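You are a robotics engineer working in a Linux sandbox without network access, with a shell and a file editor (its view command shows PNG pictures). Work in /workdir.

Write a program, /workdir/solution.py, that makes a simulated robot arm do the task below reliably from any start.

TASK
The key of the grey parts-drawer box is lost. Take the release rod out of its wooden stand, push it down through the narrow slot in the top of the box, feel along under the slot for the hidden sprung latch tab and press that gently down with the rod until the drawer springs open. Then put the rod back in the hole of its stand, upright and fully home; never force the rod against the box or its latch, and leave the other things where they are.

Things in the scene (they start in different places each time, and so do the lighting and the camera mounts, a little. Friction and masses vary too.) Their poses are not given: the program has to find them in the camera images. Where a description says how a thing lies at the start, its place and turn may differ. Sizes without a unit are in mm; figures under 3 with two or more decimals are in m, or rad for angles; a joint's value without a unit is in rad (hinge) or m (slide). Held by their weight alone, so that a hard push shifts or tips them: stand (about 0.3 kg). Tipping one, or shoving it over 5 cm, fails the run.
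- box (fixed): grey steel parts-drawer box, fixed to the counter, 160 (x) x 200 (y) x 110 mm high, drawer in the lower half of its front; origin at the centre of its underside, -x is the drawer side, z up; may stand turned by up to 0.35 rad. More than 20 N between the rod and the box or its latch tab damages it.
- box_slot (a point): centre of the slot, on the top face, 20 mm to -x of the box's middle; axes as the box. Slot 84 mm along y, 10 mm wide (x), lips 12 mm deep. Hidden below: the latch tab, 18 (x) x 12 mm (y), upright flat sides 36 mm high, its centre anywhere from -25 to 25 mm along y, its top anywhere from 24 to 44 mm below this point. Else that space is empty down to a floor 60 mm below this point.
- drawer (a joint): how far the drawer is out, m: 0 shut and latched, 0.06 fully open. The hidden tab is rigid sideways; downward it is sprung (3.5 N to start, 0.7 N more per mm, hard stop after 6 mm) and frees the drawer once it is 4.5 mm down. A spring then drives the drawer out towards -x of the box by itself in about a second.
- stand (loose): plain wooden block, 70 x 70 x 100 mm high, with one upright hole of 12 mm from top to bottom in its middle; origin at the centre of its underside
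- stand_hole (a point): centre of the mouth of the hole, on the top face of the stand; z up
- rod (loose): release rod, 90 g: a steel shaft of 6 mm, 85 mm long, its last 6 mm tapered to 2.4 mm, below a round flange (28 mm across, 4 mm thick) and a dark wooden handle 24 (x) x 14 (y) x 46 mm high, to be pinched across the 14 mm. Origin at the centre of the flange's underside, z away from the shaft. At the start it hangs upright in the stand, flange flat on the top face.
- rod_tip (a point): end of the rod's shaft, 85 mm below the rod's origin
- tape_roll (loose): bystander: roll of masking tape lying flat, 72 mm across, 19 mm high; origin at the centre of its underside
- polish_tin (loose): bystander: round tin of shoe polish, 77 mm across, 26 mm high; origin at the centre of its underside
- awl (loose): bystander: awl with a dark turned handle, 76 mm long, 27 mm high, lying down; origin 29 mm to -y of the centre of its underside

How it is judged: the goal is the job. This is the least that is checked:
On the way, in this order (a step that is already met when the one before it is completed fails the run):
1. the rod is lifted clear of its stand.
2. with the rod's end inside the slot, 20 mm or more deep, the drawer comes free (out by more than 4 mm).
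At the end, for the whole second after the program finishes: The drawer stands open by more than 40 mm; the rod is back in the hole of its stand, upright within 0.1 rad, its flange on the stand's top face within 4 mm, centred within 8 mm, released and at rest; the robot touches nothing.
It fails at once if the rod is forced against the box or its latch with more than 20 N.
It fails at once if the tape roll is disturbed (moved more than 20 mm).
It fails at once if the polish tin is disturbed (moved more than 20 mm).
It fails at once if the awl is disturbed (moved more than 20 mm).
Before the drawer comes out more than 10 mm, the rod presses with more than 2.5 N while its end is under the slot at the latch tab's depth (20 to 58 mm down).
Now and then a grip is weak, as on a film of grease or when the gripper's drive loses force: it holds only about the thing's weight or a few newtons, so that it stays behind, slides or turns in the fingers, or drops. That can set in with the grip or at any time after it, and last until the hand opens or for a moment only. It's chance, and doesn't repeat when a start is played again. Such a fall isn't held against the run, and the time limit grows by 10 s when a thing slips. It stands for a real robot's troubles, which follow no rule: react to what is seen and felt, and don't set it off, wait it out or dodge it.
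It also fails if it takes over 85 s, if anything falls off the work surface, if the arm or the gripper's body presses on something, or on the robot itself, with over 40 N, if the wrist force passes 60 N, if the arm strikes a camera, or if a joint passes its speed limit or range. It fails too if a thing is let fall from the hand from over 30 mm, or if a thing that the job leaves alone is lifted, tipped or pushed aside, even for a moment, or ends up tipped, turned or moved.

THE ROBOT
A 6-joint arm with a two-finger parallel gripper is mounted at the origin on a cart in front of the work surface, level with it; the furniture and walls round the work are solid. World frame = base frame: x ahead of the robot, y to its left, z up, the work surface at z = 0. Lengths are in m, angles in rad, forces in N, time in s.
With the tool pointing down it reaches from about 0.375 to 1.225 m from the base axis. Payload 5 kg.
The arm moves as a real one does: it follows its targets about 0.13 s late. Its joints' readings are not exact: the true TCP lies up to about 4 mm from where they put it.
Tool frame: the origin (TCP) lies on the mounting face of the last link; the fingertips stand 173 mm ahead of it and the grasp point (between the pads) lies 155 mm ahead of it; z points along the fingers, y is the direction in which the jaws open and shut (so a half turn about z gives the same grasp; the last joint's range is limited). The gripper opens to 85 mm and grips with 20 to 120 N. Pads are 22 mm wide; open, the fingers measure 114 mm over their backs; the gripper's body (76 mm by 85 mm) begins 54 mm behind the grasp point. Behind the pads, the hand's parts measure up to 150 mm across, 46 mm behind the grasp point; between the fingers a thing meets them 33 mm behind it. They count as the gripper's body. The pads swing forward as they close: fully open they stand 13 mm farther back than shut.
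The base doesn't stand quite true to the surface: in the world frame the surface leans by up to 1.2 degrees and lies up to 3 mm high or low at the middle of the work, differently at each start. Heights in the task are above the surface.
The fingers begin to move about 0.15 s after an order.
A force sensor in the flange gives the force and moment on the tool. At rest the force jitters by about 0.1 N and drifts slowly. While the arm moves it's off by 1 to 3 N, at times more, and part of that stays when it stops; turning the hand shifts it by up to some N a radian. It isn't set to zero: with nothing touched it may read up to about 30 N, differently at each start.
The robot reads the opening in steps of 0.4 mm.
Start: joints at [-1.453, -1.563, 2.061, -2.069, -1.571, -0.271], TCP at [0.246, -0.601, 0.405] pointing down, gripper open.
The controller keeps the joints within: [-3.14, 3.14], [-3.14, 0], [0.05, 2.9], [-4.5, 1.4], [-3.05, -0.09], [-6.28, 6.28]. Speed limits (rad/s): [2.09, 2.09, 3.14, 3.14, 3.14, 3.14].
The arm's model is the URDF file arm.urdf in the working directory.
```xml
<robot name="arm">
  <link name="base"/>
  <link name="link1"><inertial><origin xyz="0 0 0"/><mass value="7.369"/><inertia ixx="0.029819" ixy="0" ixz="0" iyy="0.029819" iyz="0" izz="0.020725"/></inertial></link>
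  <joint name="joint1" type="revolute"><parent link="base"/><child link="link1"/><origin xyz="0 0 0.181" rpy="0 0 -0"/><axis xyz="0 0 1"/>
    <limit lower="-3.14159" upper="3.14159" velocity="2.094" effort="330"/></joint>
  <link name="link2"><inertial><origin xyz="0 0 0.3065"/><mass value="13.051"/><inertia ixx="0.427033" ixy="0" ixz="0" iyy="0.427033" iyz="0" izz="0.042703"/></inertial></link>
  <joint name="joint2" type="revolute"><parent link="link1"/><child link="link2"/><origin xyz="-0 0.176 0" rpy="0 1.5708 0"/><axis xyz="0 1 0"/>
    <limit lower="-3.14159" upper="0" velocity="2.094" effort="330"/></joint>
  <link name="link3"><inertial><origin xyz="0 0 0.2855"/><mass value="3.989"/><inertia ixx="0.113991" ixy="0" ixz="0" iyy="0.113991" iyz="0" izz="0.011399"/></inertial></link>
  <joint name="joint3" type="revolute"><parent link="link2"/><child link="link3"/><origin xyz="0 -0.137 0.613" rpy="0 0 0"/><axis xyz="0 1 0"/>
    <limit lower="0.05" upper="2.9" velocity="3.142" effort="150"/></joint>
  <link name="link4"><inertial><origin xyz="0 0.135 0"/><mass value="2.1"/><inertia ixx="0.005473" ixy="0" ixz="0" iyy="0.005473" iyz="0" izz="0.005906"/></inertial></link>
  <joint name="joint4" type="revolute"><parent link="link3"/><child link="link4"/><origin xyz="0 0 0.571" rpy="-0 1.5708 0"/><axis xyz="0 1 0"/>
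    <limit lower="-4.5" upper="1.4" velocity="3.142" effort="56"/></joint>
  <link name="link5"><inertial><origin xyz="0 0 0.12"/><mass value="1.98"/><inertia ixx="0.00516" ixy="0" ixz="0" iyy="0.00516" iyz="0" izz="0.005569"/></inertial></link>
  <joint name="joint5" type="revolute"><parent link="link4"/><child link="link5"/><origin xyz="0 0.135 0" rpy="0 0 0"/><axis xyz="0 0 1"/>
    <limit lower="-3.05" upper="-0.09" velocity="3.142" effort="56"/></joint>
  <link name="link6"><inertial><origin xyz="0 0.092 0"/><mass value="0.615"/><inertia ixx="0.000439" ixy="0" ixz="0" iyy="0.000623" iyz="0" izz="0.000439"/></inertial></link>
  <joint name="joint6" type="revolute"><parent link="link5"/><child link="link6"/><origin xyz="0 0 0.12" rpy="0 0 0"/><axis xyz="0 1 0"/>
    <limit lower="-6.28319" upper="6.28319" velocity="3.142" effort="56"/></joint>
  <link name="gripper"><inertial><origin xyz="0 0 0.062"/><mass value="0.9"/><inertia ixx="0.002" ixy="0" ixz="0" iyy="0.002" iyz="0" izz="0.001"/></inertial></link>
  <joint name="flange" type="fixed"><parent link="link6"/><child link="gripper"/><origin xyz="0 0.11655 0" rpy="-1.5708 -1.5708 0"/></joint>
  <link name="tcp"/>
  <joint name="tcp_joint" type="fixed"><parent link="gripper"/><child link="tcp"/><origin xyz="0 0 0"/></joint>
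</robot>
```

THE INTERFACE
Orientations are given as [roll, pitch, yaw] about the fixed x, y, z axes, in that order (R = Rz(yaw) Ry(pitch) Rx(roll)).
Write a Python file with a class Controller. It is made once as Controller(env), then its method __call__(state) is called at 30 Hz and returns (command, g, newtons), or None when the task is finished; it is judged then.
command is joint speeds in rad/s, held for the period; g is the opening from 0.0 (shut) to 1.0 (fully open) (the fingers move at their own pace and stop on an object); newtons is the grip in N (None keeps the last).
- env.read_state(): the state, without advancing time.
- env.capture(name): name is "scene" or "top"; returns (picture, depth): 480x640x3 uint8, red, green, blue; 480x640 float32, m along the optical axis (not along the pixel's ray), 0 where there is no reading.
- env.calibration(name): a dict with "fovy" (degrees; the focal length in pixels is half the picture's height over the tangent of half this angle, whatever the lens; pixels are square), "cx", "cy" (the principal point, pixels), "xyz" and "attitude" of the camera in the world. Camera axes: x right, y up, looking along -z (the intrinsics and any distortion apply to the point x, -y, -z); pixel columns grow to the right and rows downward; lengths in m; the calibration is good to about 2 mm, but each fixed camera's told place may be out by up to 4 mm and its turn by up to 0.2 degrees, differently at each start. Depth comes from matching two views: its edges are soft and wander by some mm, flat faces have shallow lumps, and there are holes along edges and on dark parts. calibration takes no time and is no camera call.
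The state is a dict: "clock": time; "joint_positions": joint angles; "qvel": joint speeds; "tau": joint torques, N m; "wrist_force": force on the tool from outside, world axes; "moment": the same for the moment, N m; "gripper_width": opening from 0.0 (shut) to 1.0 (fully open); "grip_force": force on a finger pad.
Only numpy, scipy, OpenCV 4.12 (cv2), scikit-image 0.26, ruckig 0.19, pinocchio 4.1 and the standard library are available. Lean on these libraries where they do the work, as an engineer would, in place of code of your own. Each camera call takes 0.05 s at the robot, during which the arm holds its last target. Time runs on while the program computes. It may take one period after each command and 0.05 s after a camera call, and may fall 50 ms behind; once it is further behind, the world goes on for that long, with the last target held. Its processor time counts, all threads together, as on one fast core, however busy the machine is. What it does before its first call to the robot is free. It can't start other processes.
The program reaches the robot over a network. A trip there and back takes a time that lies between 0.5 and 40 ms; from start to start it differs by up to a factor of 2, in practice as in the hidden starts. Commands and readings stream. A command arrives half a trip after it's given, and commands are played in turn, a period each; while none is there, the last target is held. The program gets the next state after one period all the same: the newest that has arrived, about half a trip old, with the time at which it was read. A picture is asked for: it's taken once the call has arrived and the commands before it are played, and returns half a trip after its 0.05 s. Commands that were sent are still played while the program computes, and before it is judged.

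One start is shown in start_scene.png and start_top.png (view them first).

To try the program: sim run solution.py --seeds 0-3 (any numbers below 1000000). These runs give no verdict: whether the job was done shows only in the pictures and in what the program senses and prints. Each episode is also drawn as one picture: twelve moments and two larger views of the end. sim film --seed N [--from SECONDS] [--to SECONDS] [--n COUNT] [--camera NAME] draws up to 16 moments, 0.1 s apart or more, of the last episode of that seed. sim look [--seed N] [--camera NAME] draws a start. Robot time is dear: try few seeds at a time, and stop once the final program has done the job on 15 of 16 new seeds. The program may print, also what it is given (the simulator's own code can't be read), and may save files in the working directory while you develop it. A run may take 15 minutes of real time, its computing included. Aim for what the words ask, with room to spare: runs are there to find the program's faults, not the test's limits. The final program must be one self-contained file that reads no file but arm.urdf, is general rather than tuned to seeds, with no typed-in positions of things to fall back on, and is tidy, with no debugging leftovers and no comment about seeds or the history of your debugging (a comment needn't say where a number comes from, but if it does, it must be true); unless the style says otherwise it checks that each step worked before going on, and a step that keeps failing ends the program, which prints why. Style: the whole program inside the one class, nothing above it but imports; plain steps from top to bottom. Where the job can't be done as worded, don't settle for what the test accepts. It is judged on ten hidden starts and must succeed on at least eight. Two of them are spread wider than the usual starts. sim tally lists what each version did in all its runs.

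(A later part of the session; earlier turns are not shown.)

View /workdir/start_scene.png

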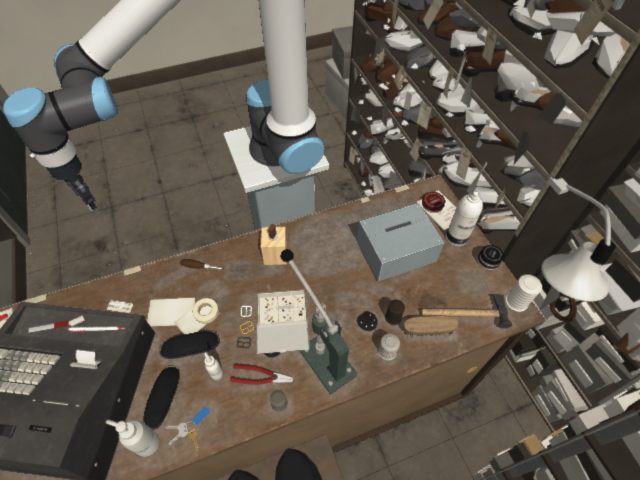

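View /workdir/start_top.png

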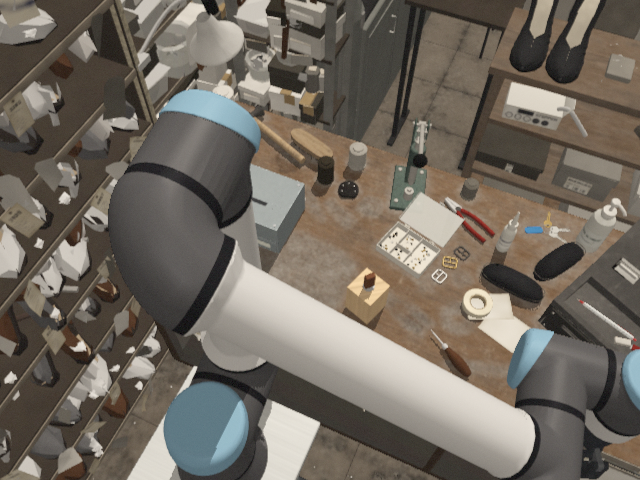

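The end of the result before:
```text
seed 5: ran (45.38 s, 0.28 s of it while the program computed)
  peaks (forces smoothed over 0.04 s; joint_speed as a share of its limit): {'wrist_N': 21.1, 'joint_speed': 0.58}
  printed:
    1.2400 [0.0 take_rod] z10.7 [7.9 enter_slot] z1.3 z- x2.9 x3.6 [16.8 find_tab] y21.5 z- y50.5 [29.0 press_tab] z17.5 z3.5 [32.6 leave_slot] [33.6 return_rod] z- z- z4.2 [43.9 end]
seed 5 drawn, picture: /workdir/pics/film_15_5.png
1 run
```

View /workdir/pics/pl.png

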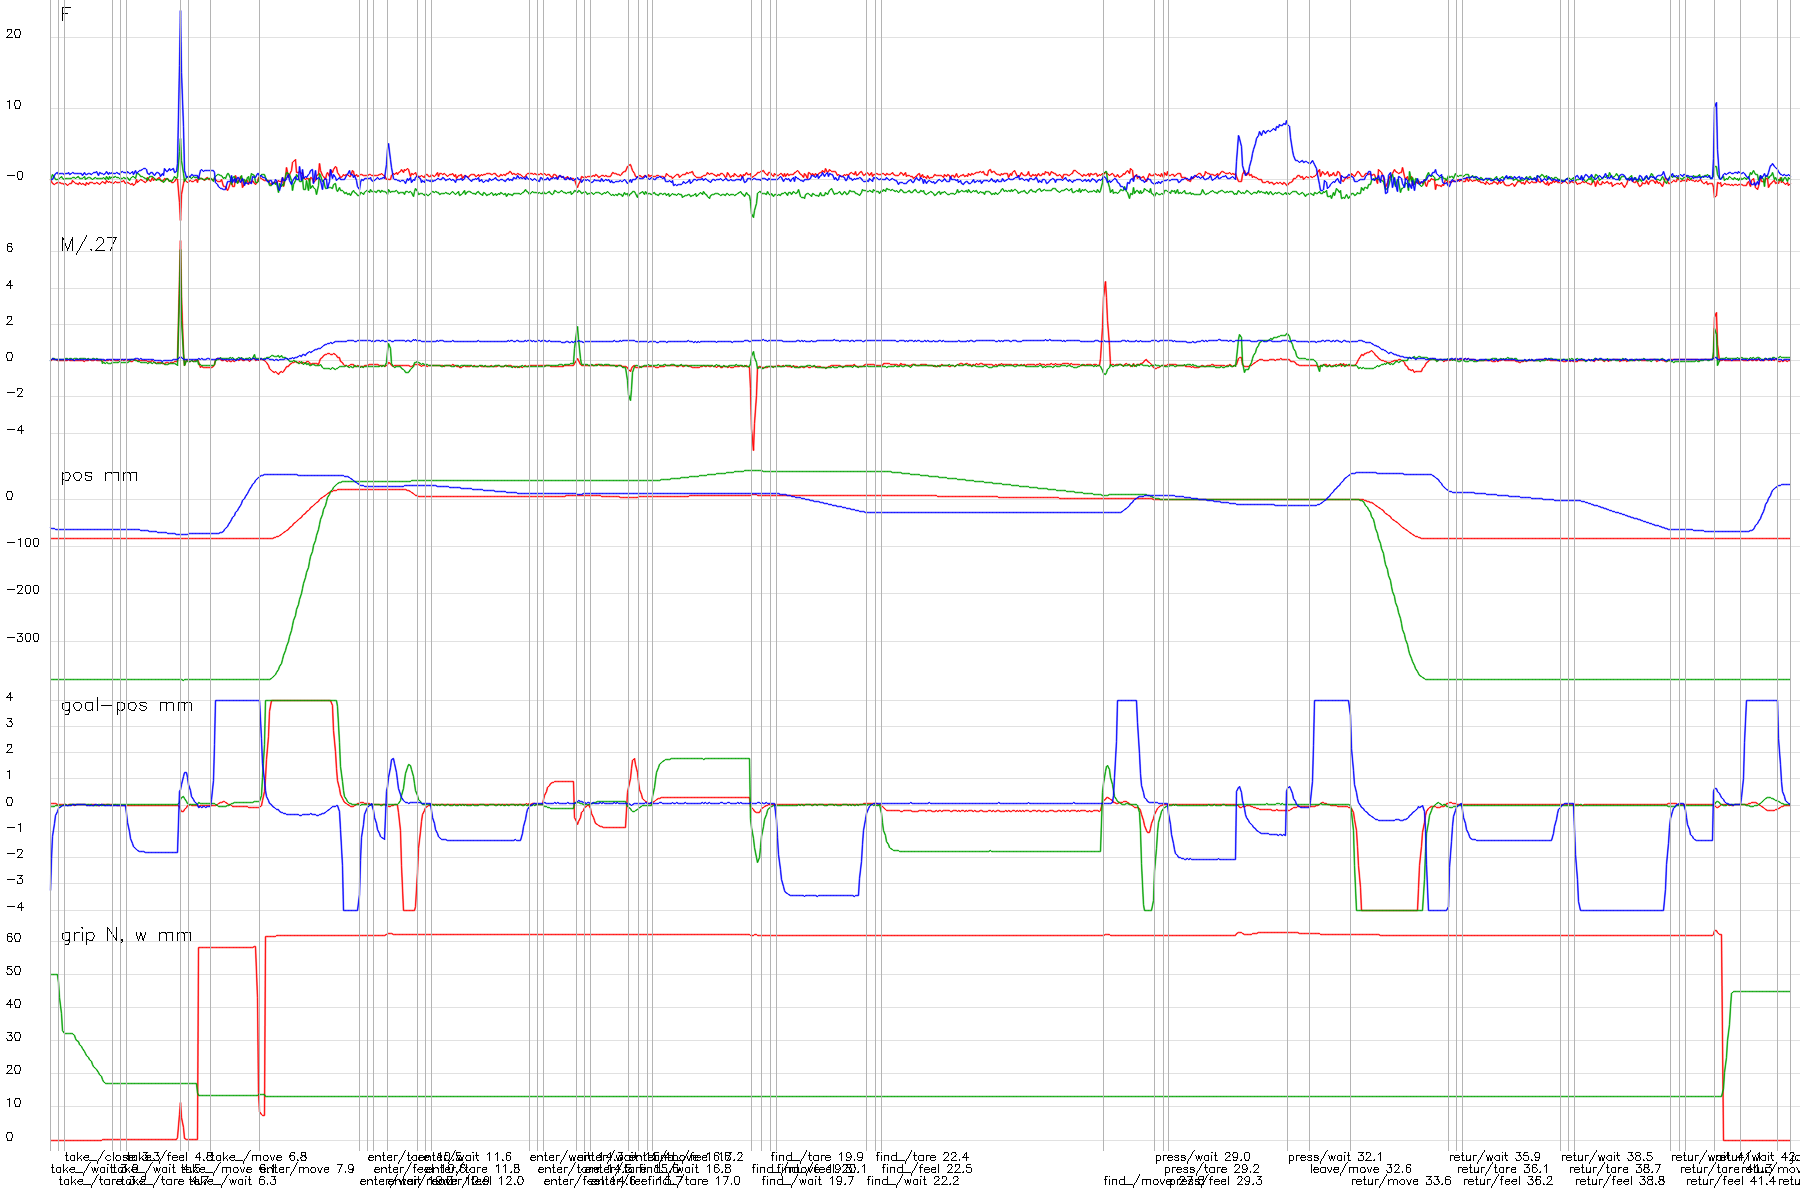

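View /workdir/pics/film_15_5.png

```bash
cd /workdir; python - <<'E'
import pickle,numpy as np
np.set_printoptions(precision=2,suppress=True,linewidth=200)
log,pics,V,info=pickle.load(open('d/r1.2400.pkl','rb'))
for a,b in((5.8,6.4),(7.7,8.3),(15.1,15.6),(19.4,19.9),(27.4,27.9)):
  L=[l for l in log if a<l[1]['clock']<b];z=L[0]
  for l in L: print('%.2f'%l[1]['clock'],l[1]['wrist_force']-z[1]['wrist_force'],l[1]['moment']-z[1]['moment'],(l[3]-z[3])*1e3,'%.1f %.1f'%(l[1]['grip_force'],l[1]['gripper_width']*85))
  print()
E
```

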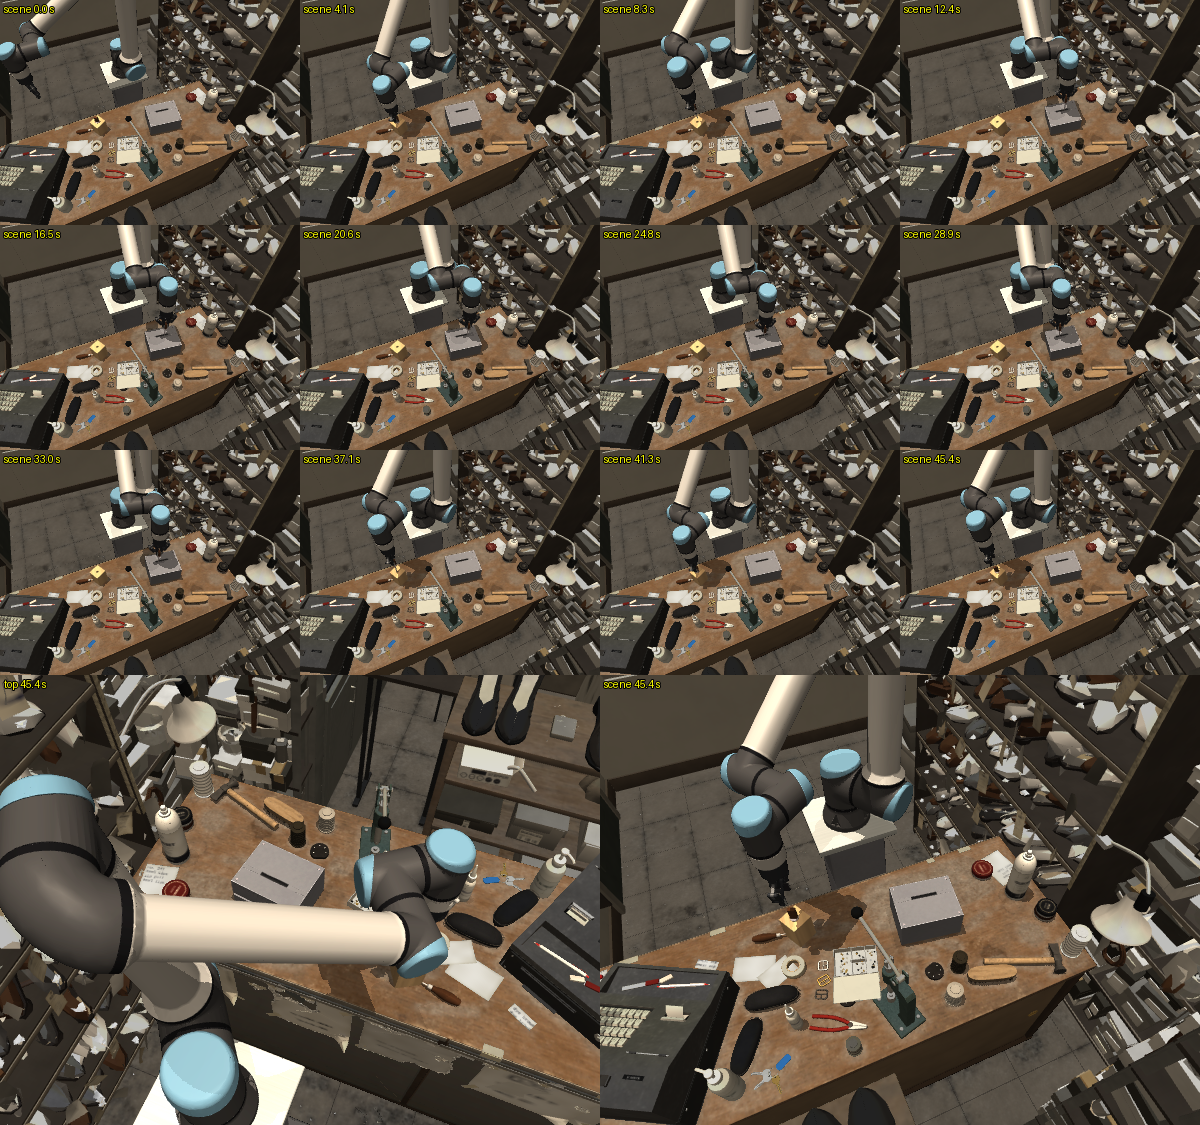

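```text
5.81 [0. 0. 0.] [0. 0. 0.] [0. 0. 0.] 0.1 17.0
5.84 [ 0.1   0.23 -0.26] [ 0.01 -0.    0.  ] [-0.   -0.01 -0.32] 0.1 17.0
5.88 [-0.15  0.09 -0.19] [ 0.02 -0.    0.01] [ 0.    0.   -0.66] 0.1 17.0
5.91 [-0.14  0.5   0.08] [ 0.02 -0.    0.01] [ 0.   -0.   -0.99] 0.1 17.0
5.94 [-0.12  0.71 -0.49] [ 0.03 -0.    0.02] [ 0.    0.   -1.32] 0.1 17.0
5.97 [ 0.31  0.53 -0.33] [ 0.03 -0.02  0.02] [ 0.01  0.   -1.65] 0.1 17.0
6.01 [0.18 0.75 0.74] [ 0.04 -0.03  0.02] [ 0.   -0.   -1.99] 0.9 17.0
6.04 [-3.07  4.24 14.5 ] [1.26 1.05 0.05] [ 0.06 -0.07 -2.17] 7.6 17.0
6.08 [-5.47  6.07 22.24] [1.84 1.7  0.06] [ 0.14 -0.17 -2.22] 11.3 17.0
6.11 [-1.95  3.07 13.44] [1.   0.65 0.05] [ 0.22 -0.28 -2.19] 6.8 17.0
6.14 [-0.28  1.17  5.91] [0.14 0.15 0.02] [ 0.23 -0.29 -2.09] 3.7 17.0
6.17 [ 0.24  0.12 -0.26] [-0.03 -0.03  0.02] [ 0.17 -0.23 -1.98] 0.5 17.0
6.21 [-0.12  0.58 -1.19] [0.05 0.04 0.02] [ 0.07 -0.1  -1.9 ] 0.1 17.0
6.24 [-0.21  0.6  -1.07] [0.05 0.02 0.02] [ 0.01 -0.03 -1.72] 0.1 17.0
6.28 [-0.13  0.77 -1.16] [0.03 0.03 0.01] [-0.01 -0.01 -1.46] 0.1 17.0
6.31 [ 0.06  0.67 -1.09] [0.03 0.03 0.02] [-0.02  0.01 -1.22] 0.1 17.0
6.34 [-0.    0.51 -0.78] [0.04 0.04 0.02] [-0.01  0.   -1.01] 0.0 17.0
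6.38 [-0.05  0.74 -0.97] [0.03 0.02 0.01] [-0.    0.   -0.87] 0.1 17.0

7.71 [0. 0. 0.] [0. 0. 0.] [0. 0. 0.] 58.3 13.4
7.74 [-0.14  1.12 -0.21] [ 0.02 -0.02  0.01] [ 0.   -0.01  4.94] 58.3 13.4
7.78 [0.07 1.09 0.79] [ 0.04 -0.    0.02] [ 0.01 -0.01  9.72] 58.3 13.4
7.81 [-0.33  0.92  0.62] [0.03 0.05 0.01] [ 0.02 -0.01 14.25] 58.4 13.4
7.84 [-0.37 -0.03  0.6 ] [ 0.   -0.01  0.  ] [ 0.03 -0.02 18.33] 58.4 13.4
7.88 [ 0.01 -0.02  1.23] [ 0.03 -0.01  0.01] [ 0.03 -0.02 21.84] 43.1 13.4
7.91 [0.62 0.08 1.21] [ 0.01 -0.01  0.01] [ 0.03 -0.01 24.68] 14.2 13.8
7.94 [0.51 0.78 0.79] [ 0.02 -0.01  0.01] [ 0.02  0.01 26.82] 8.8 13.8
7.97 [0.43 1.05 0.95] [ 0.02 -0.01  0.02] [ 0.    0.01 28.34] 7.6 13.8
8.01 [0.33 1.04 0.71] [ 0.02 -0.02  0.01] [-0.02  0.04 29.3 ] 7.4 13.8
8.04 [0.19 0.99 0.68] [ 0.01 -0.01  0.01] [-0.03  0.08 29.93] 7.3 13.8
8.07 [0.17 0.59 0.52] [-0.   -0.01  0.01] [ 0.01  0.22 30.28] 61.7 13.1
8.11 [0.17 0.36 0.18] [-0.02  0.    0.02] [ 0.04  0.45 30.5 ] 61.7 13.1
8.14 [ 0.07  0.03 -0.09] [-0.06  0.01  0.02] [ 0.15  0.94 30.63] 61.7 13.1
8.18 [-0.3  -0.51  0.29] [-0.11  0.    0.01] [ 0.38  1.87 30.7 ] 61.7 13.1
8.21 [-0.42 -0.55  0.3 ] [-0.14  0.03  0.01] [ 0.76  3.37 30.73] 61.7 13.1
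8.24 [-0.16 -0.21 -0.3 ] [-0.15  0.03  0.01] [ 1.31  5.53 30.74] 61.7 13.1
8.28 [-0.15 -0.11 -0.11] [-0.17  0.03 -0.  ] [ 2.05  8.45 30.73] 61.7 13.1

15.11 [0. 0. 0.] [0. 0. 0.] [0. 0. 0.] 62.2 13.1
15.14 [ 0.12 -0.1   0.01] [-0.  0.  0.] [ 0.17 -0.02 -0.  ] 62.2 13.1
15.18 [ 0.28 -0.06  0.23] [0. 0. 0.] [ 0.33 -0.05 -0.01] 62.2 13.1
15.21 [-0.19 -0.08 -0.08] [0.   0.01 0.  ] [ 0.49 -0.07  0.01] 62.2 13.1
15.24 [-0.23  0.16  0.3 ] [-0.    0.01 -0.01] [ 0.66 -0.1   0.  ] 62.2 13.1
15.28 [-0.02 -0.23 -0.06] [0.01 0.01 0.  ] [ 0.83 -0.12  0.  ] 62.2 13.1
15.31 [-0.02 -0.04 -0.18] [ 0.    0.02 -0.  ] [ 0.99 -0.14 -0.  ] 62.2 13.1
15.34 [-0.21  0.23 -0.08] [0.04 0.24 0.01] [ 1.15 -0.17 -0.  ] 62.2 13.1
15.38 [-1.08  0.14  0.04] [0.07 0.48 0.01] [ 1.29 -0.18 -0.03] 62.2 13.1
15.41 [-1.24 -0.01  0.24] [0.1  0.57 0.01] [ 1.38 -0.2  -0.06] 62.2 13.1
15.44 [-0.84  0.22 -0.  ] [0.07 0.37 0.02] [ 1.29 -0.19 -0.08] 62.2 13.1
15.47 [-0.34  0.07 -0.05] [0.02 0.1  0.  ] [ 1.11 -0.16 -0.07] 62.2 13.1
15.51 [ 0.19 -0.1  -0.49] [0.01 0.   0.01] [ 0.95 -0.14 -0.05] 62.2 13.1
15.54 [ 0.07  0.01 -0.07] [ 0.  0. -0.] [ 0.85 -0.12 -0.02] 62.2 13.1
15.57 [ 0.3   0.17 -0.07] [0.01 0.01 0.01] [ 0.76 -0.1  -0.01] 62.2 13.1

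19.41 [0. 0. 0.] [0. 0. 0.] [0. 0. 0.] 62.1 13.1
19.44 [ 0.13 -0.06 -0.09] [-0.01 -0.   -0.01] [ 0.05  0.33 -0.  ] 62.1 13.1
19.48 [ 0.28 -0.9  -0.07] [-0.33  0.05 -0.  ] [ 0.09  0.65 -0.01] 62.0 13.1
19.51 [-0.41 -2.57 -0.31] [-0.92  0.15  0.01] [0.14 0.96 0.  ] 61.9 13.1
19.54 [-0.18 -3.17 -0.03] [-1.24  0.22  0.01] [ 0.18  1.16 -0.  ] 61.9 13.1
19.57 [-0.02 -2.16 -0.06] [-0.84  0.14  0.  ] [0.18 0.98 0.01] 62.1 13.1
19.61 [ 0.03 -1.17 -0.21] [-0.43  0.05  0.  ] [0.14 0.77 0.01] 62.0 13.1
19.64 [ 0.38  0.18 -0.18] [-0.02 -0.03 -0.  ] [ 0.08  0.52 -0.01] 62.0 13.1
19.68 [ 0.38  0.54 -0.17] [ 0.01 -0.01 -0.  ] [ 0.04  0.18 -0.01] 62.0 13.1
19.71 [ 0.47  0.46 -0.38] [ 0.01 -0.02  0.01] [-0.03 -0.2   0.  ] 62.0 13.1
19.74 [0.45 0.21 0.01] [-0.01 -0.03  0.01] [-0.1  -0.62 -0.01] 62.0 13.1
19.77 [ 0.66  0.2  -0.09] [-0.02 -0.02  0.01] [-0.14 -1.    0.  ] 62.0 13.1
19.81 [ 0.4   0.23 -0.01] [-0.02 -0.01  0.  ] [-0.19 -1.28 -0.  ] 62.0 13.1
19.84 [ 0.02  0.07 -0.19] [-0.01 -0.    0.  ] [-0.22 -1.47 -0.01] 62.0 13.1
19.88 [-0.06  0.5  -0.29] [-0.01  0.01 -0.  ] [-0.24 -1.61 -0.  ] 62.0 13.1

27.41 [0. 0. 0.] [0. 0. 0.] [0. 0. 0.] 62.0 13.1
27.44 [-0.43  0.16 -0.25] [ 0.   -0.01  0.01] [-0.05 -0.32 -0.  ] 62.0 13.1
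27.48 [-0.06  0.2  -0.25] [ 0.   -0.    0.01] [-0.1  -0.66  0.  ] 62.0 13.1
27.51 [-0.16  0.2   0.18] [-0.   -0.01  0.01] [-0.15 -0.99  0.01] 62.0 13.1
27.54 [-0.21  0.29  0.09] [ 0.   -0.01  0.01] [-0.2  -1.31  0.01] 62.0 13.1
27.57 [-0.04  0.12 -0.09] [ 0.01 -0.01  0.01] [-0.25 -1.65  0.  ] 62.0 13.1
27.61 [-0.04  0.04 -0.29] [ 0.01 -0.01  0.02] [-0.3  -1.97  0.01] 62.0 13.1
27.64 [-0.5   0.38 -0.01] [-0.01 -0.01  0.02] [-0.35 -2.3  -0.  ] 62.0 13.1
27.68 [-0.11  0.08  0.13] [-0.   -0.    0.01] [-0.39 -2.63  0.  ] 62.0 13.1
27.71 [-0.36  0.3  -0.08] [ 0.09 -0.02  0.01] [-0.45 -2.96 -0.  ] 62.0 13.1
27.74 [-0.01  1.38  0.26] [ 0.57 -0.07  0.01] [-0.5  -3.28  0.  ] 62.0 13.1
27.77 [-0.14  2.72  0.49] [ 1.   -0.13  0.01] [-0.54 -3.58  0.01] 62.0 13.1
27.81 [0.12 3.01 0.35] [ 1.24 -0.14  0.  ] [-0.57 -3.8   0.02] 62.0 13.1
27.84 [-0.03  2.89  0.05] [ 1.01 -0.11  0.  ] [-0.56 -3.61  0.01] 62.1 13.1
27.88 [-0.01  1.7  -0.31] [ 0.66 -0.07  0.  ] [-0.52 -3.39  0.01] 62.1 13.1
```

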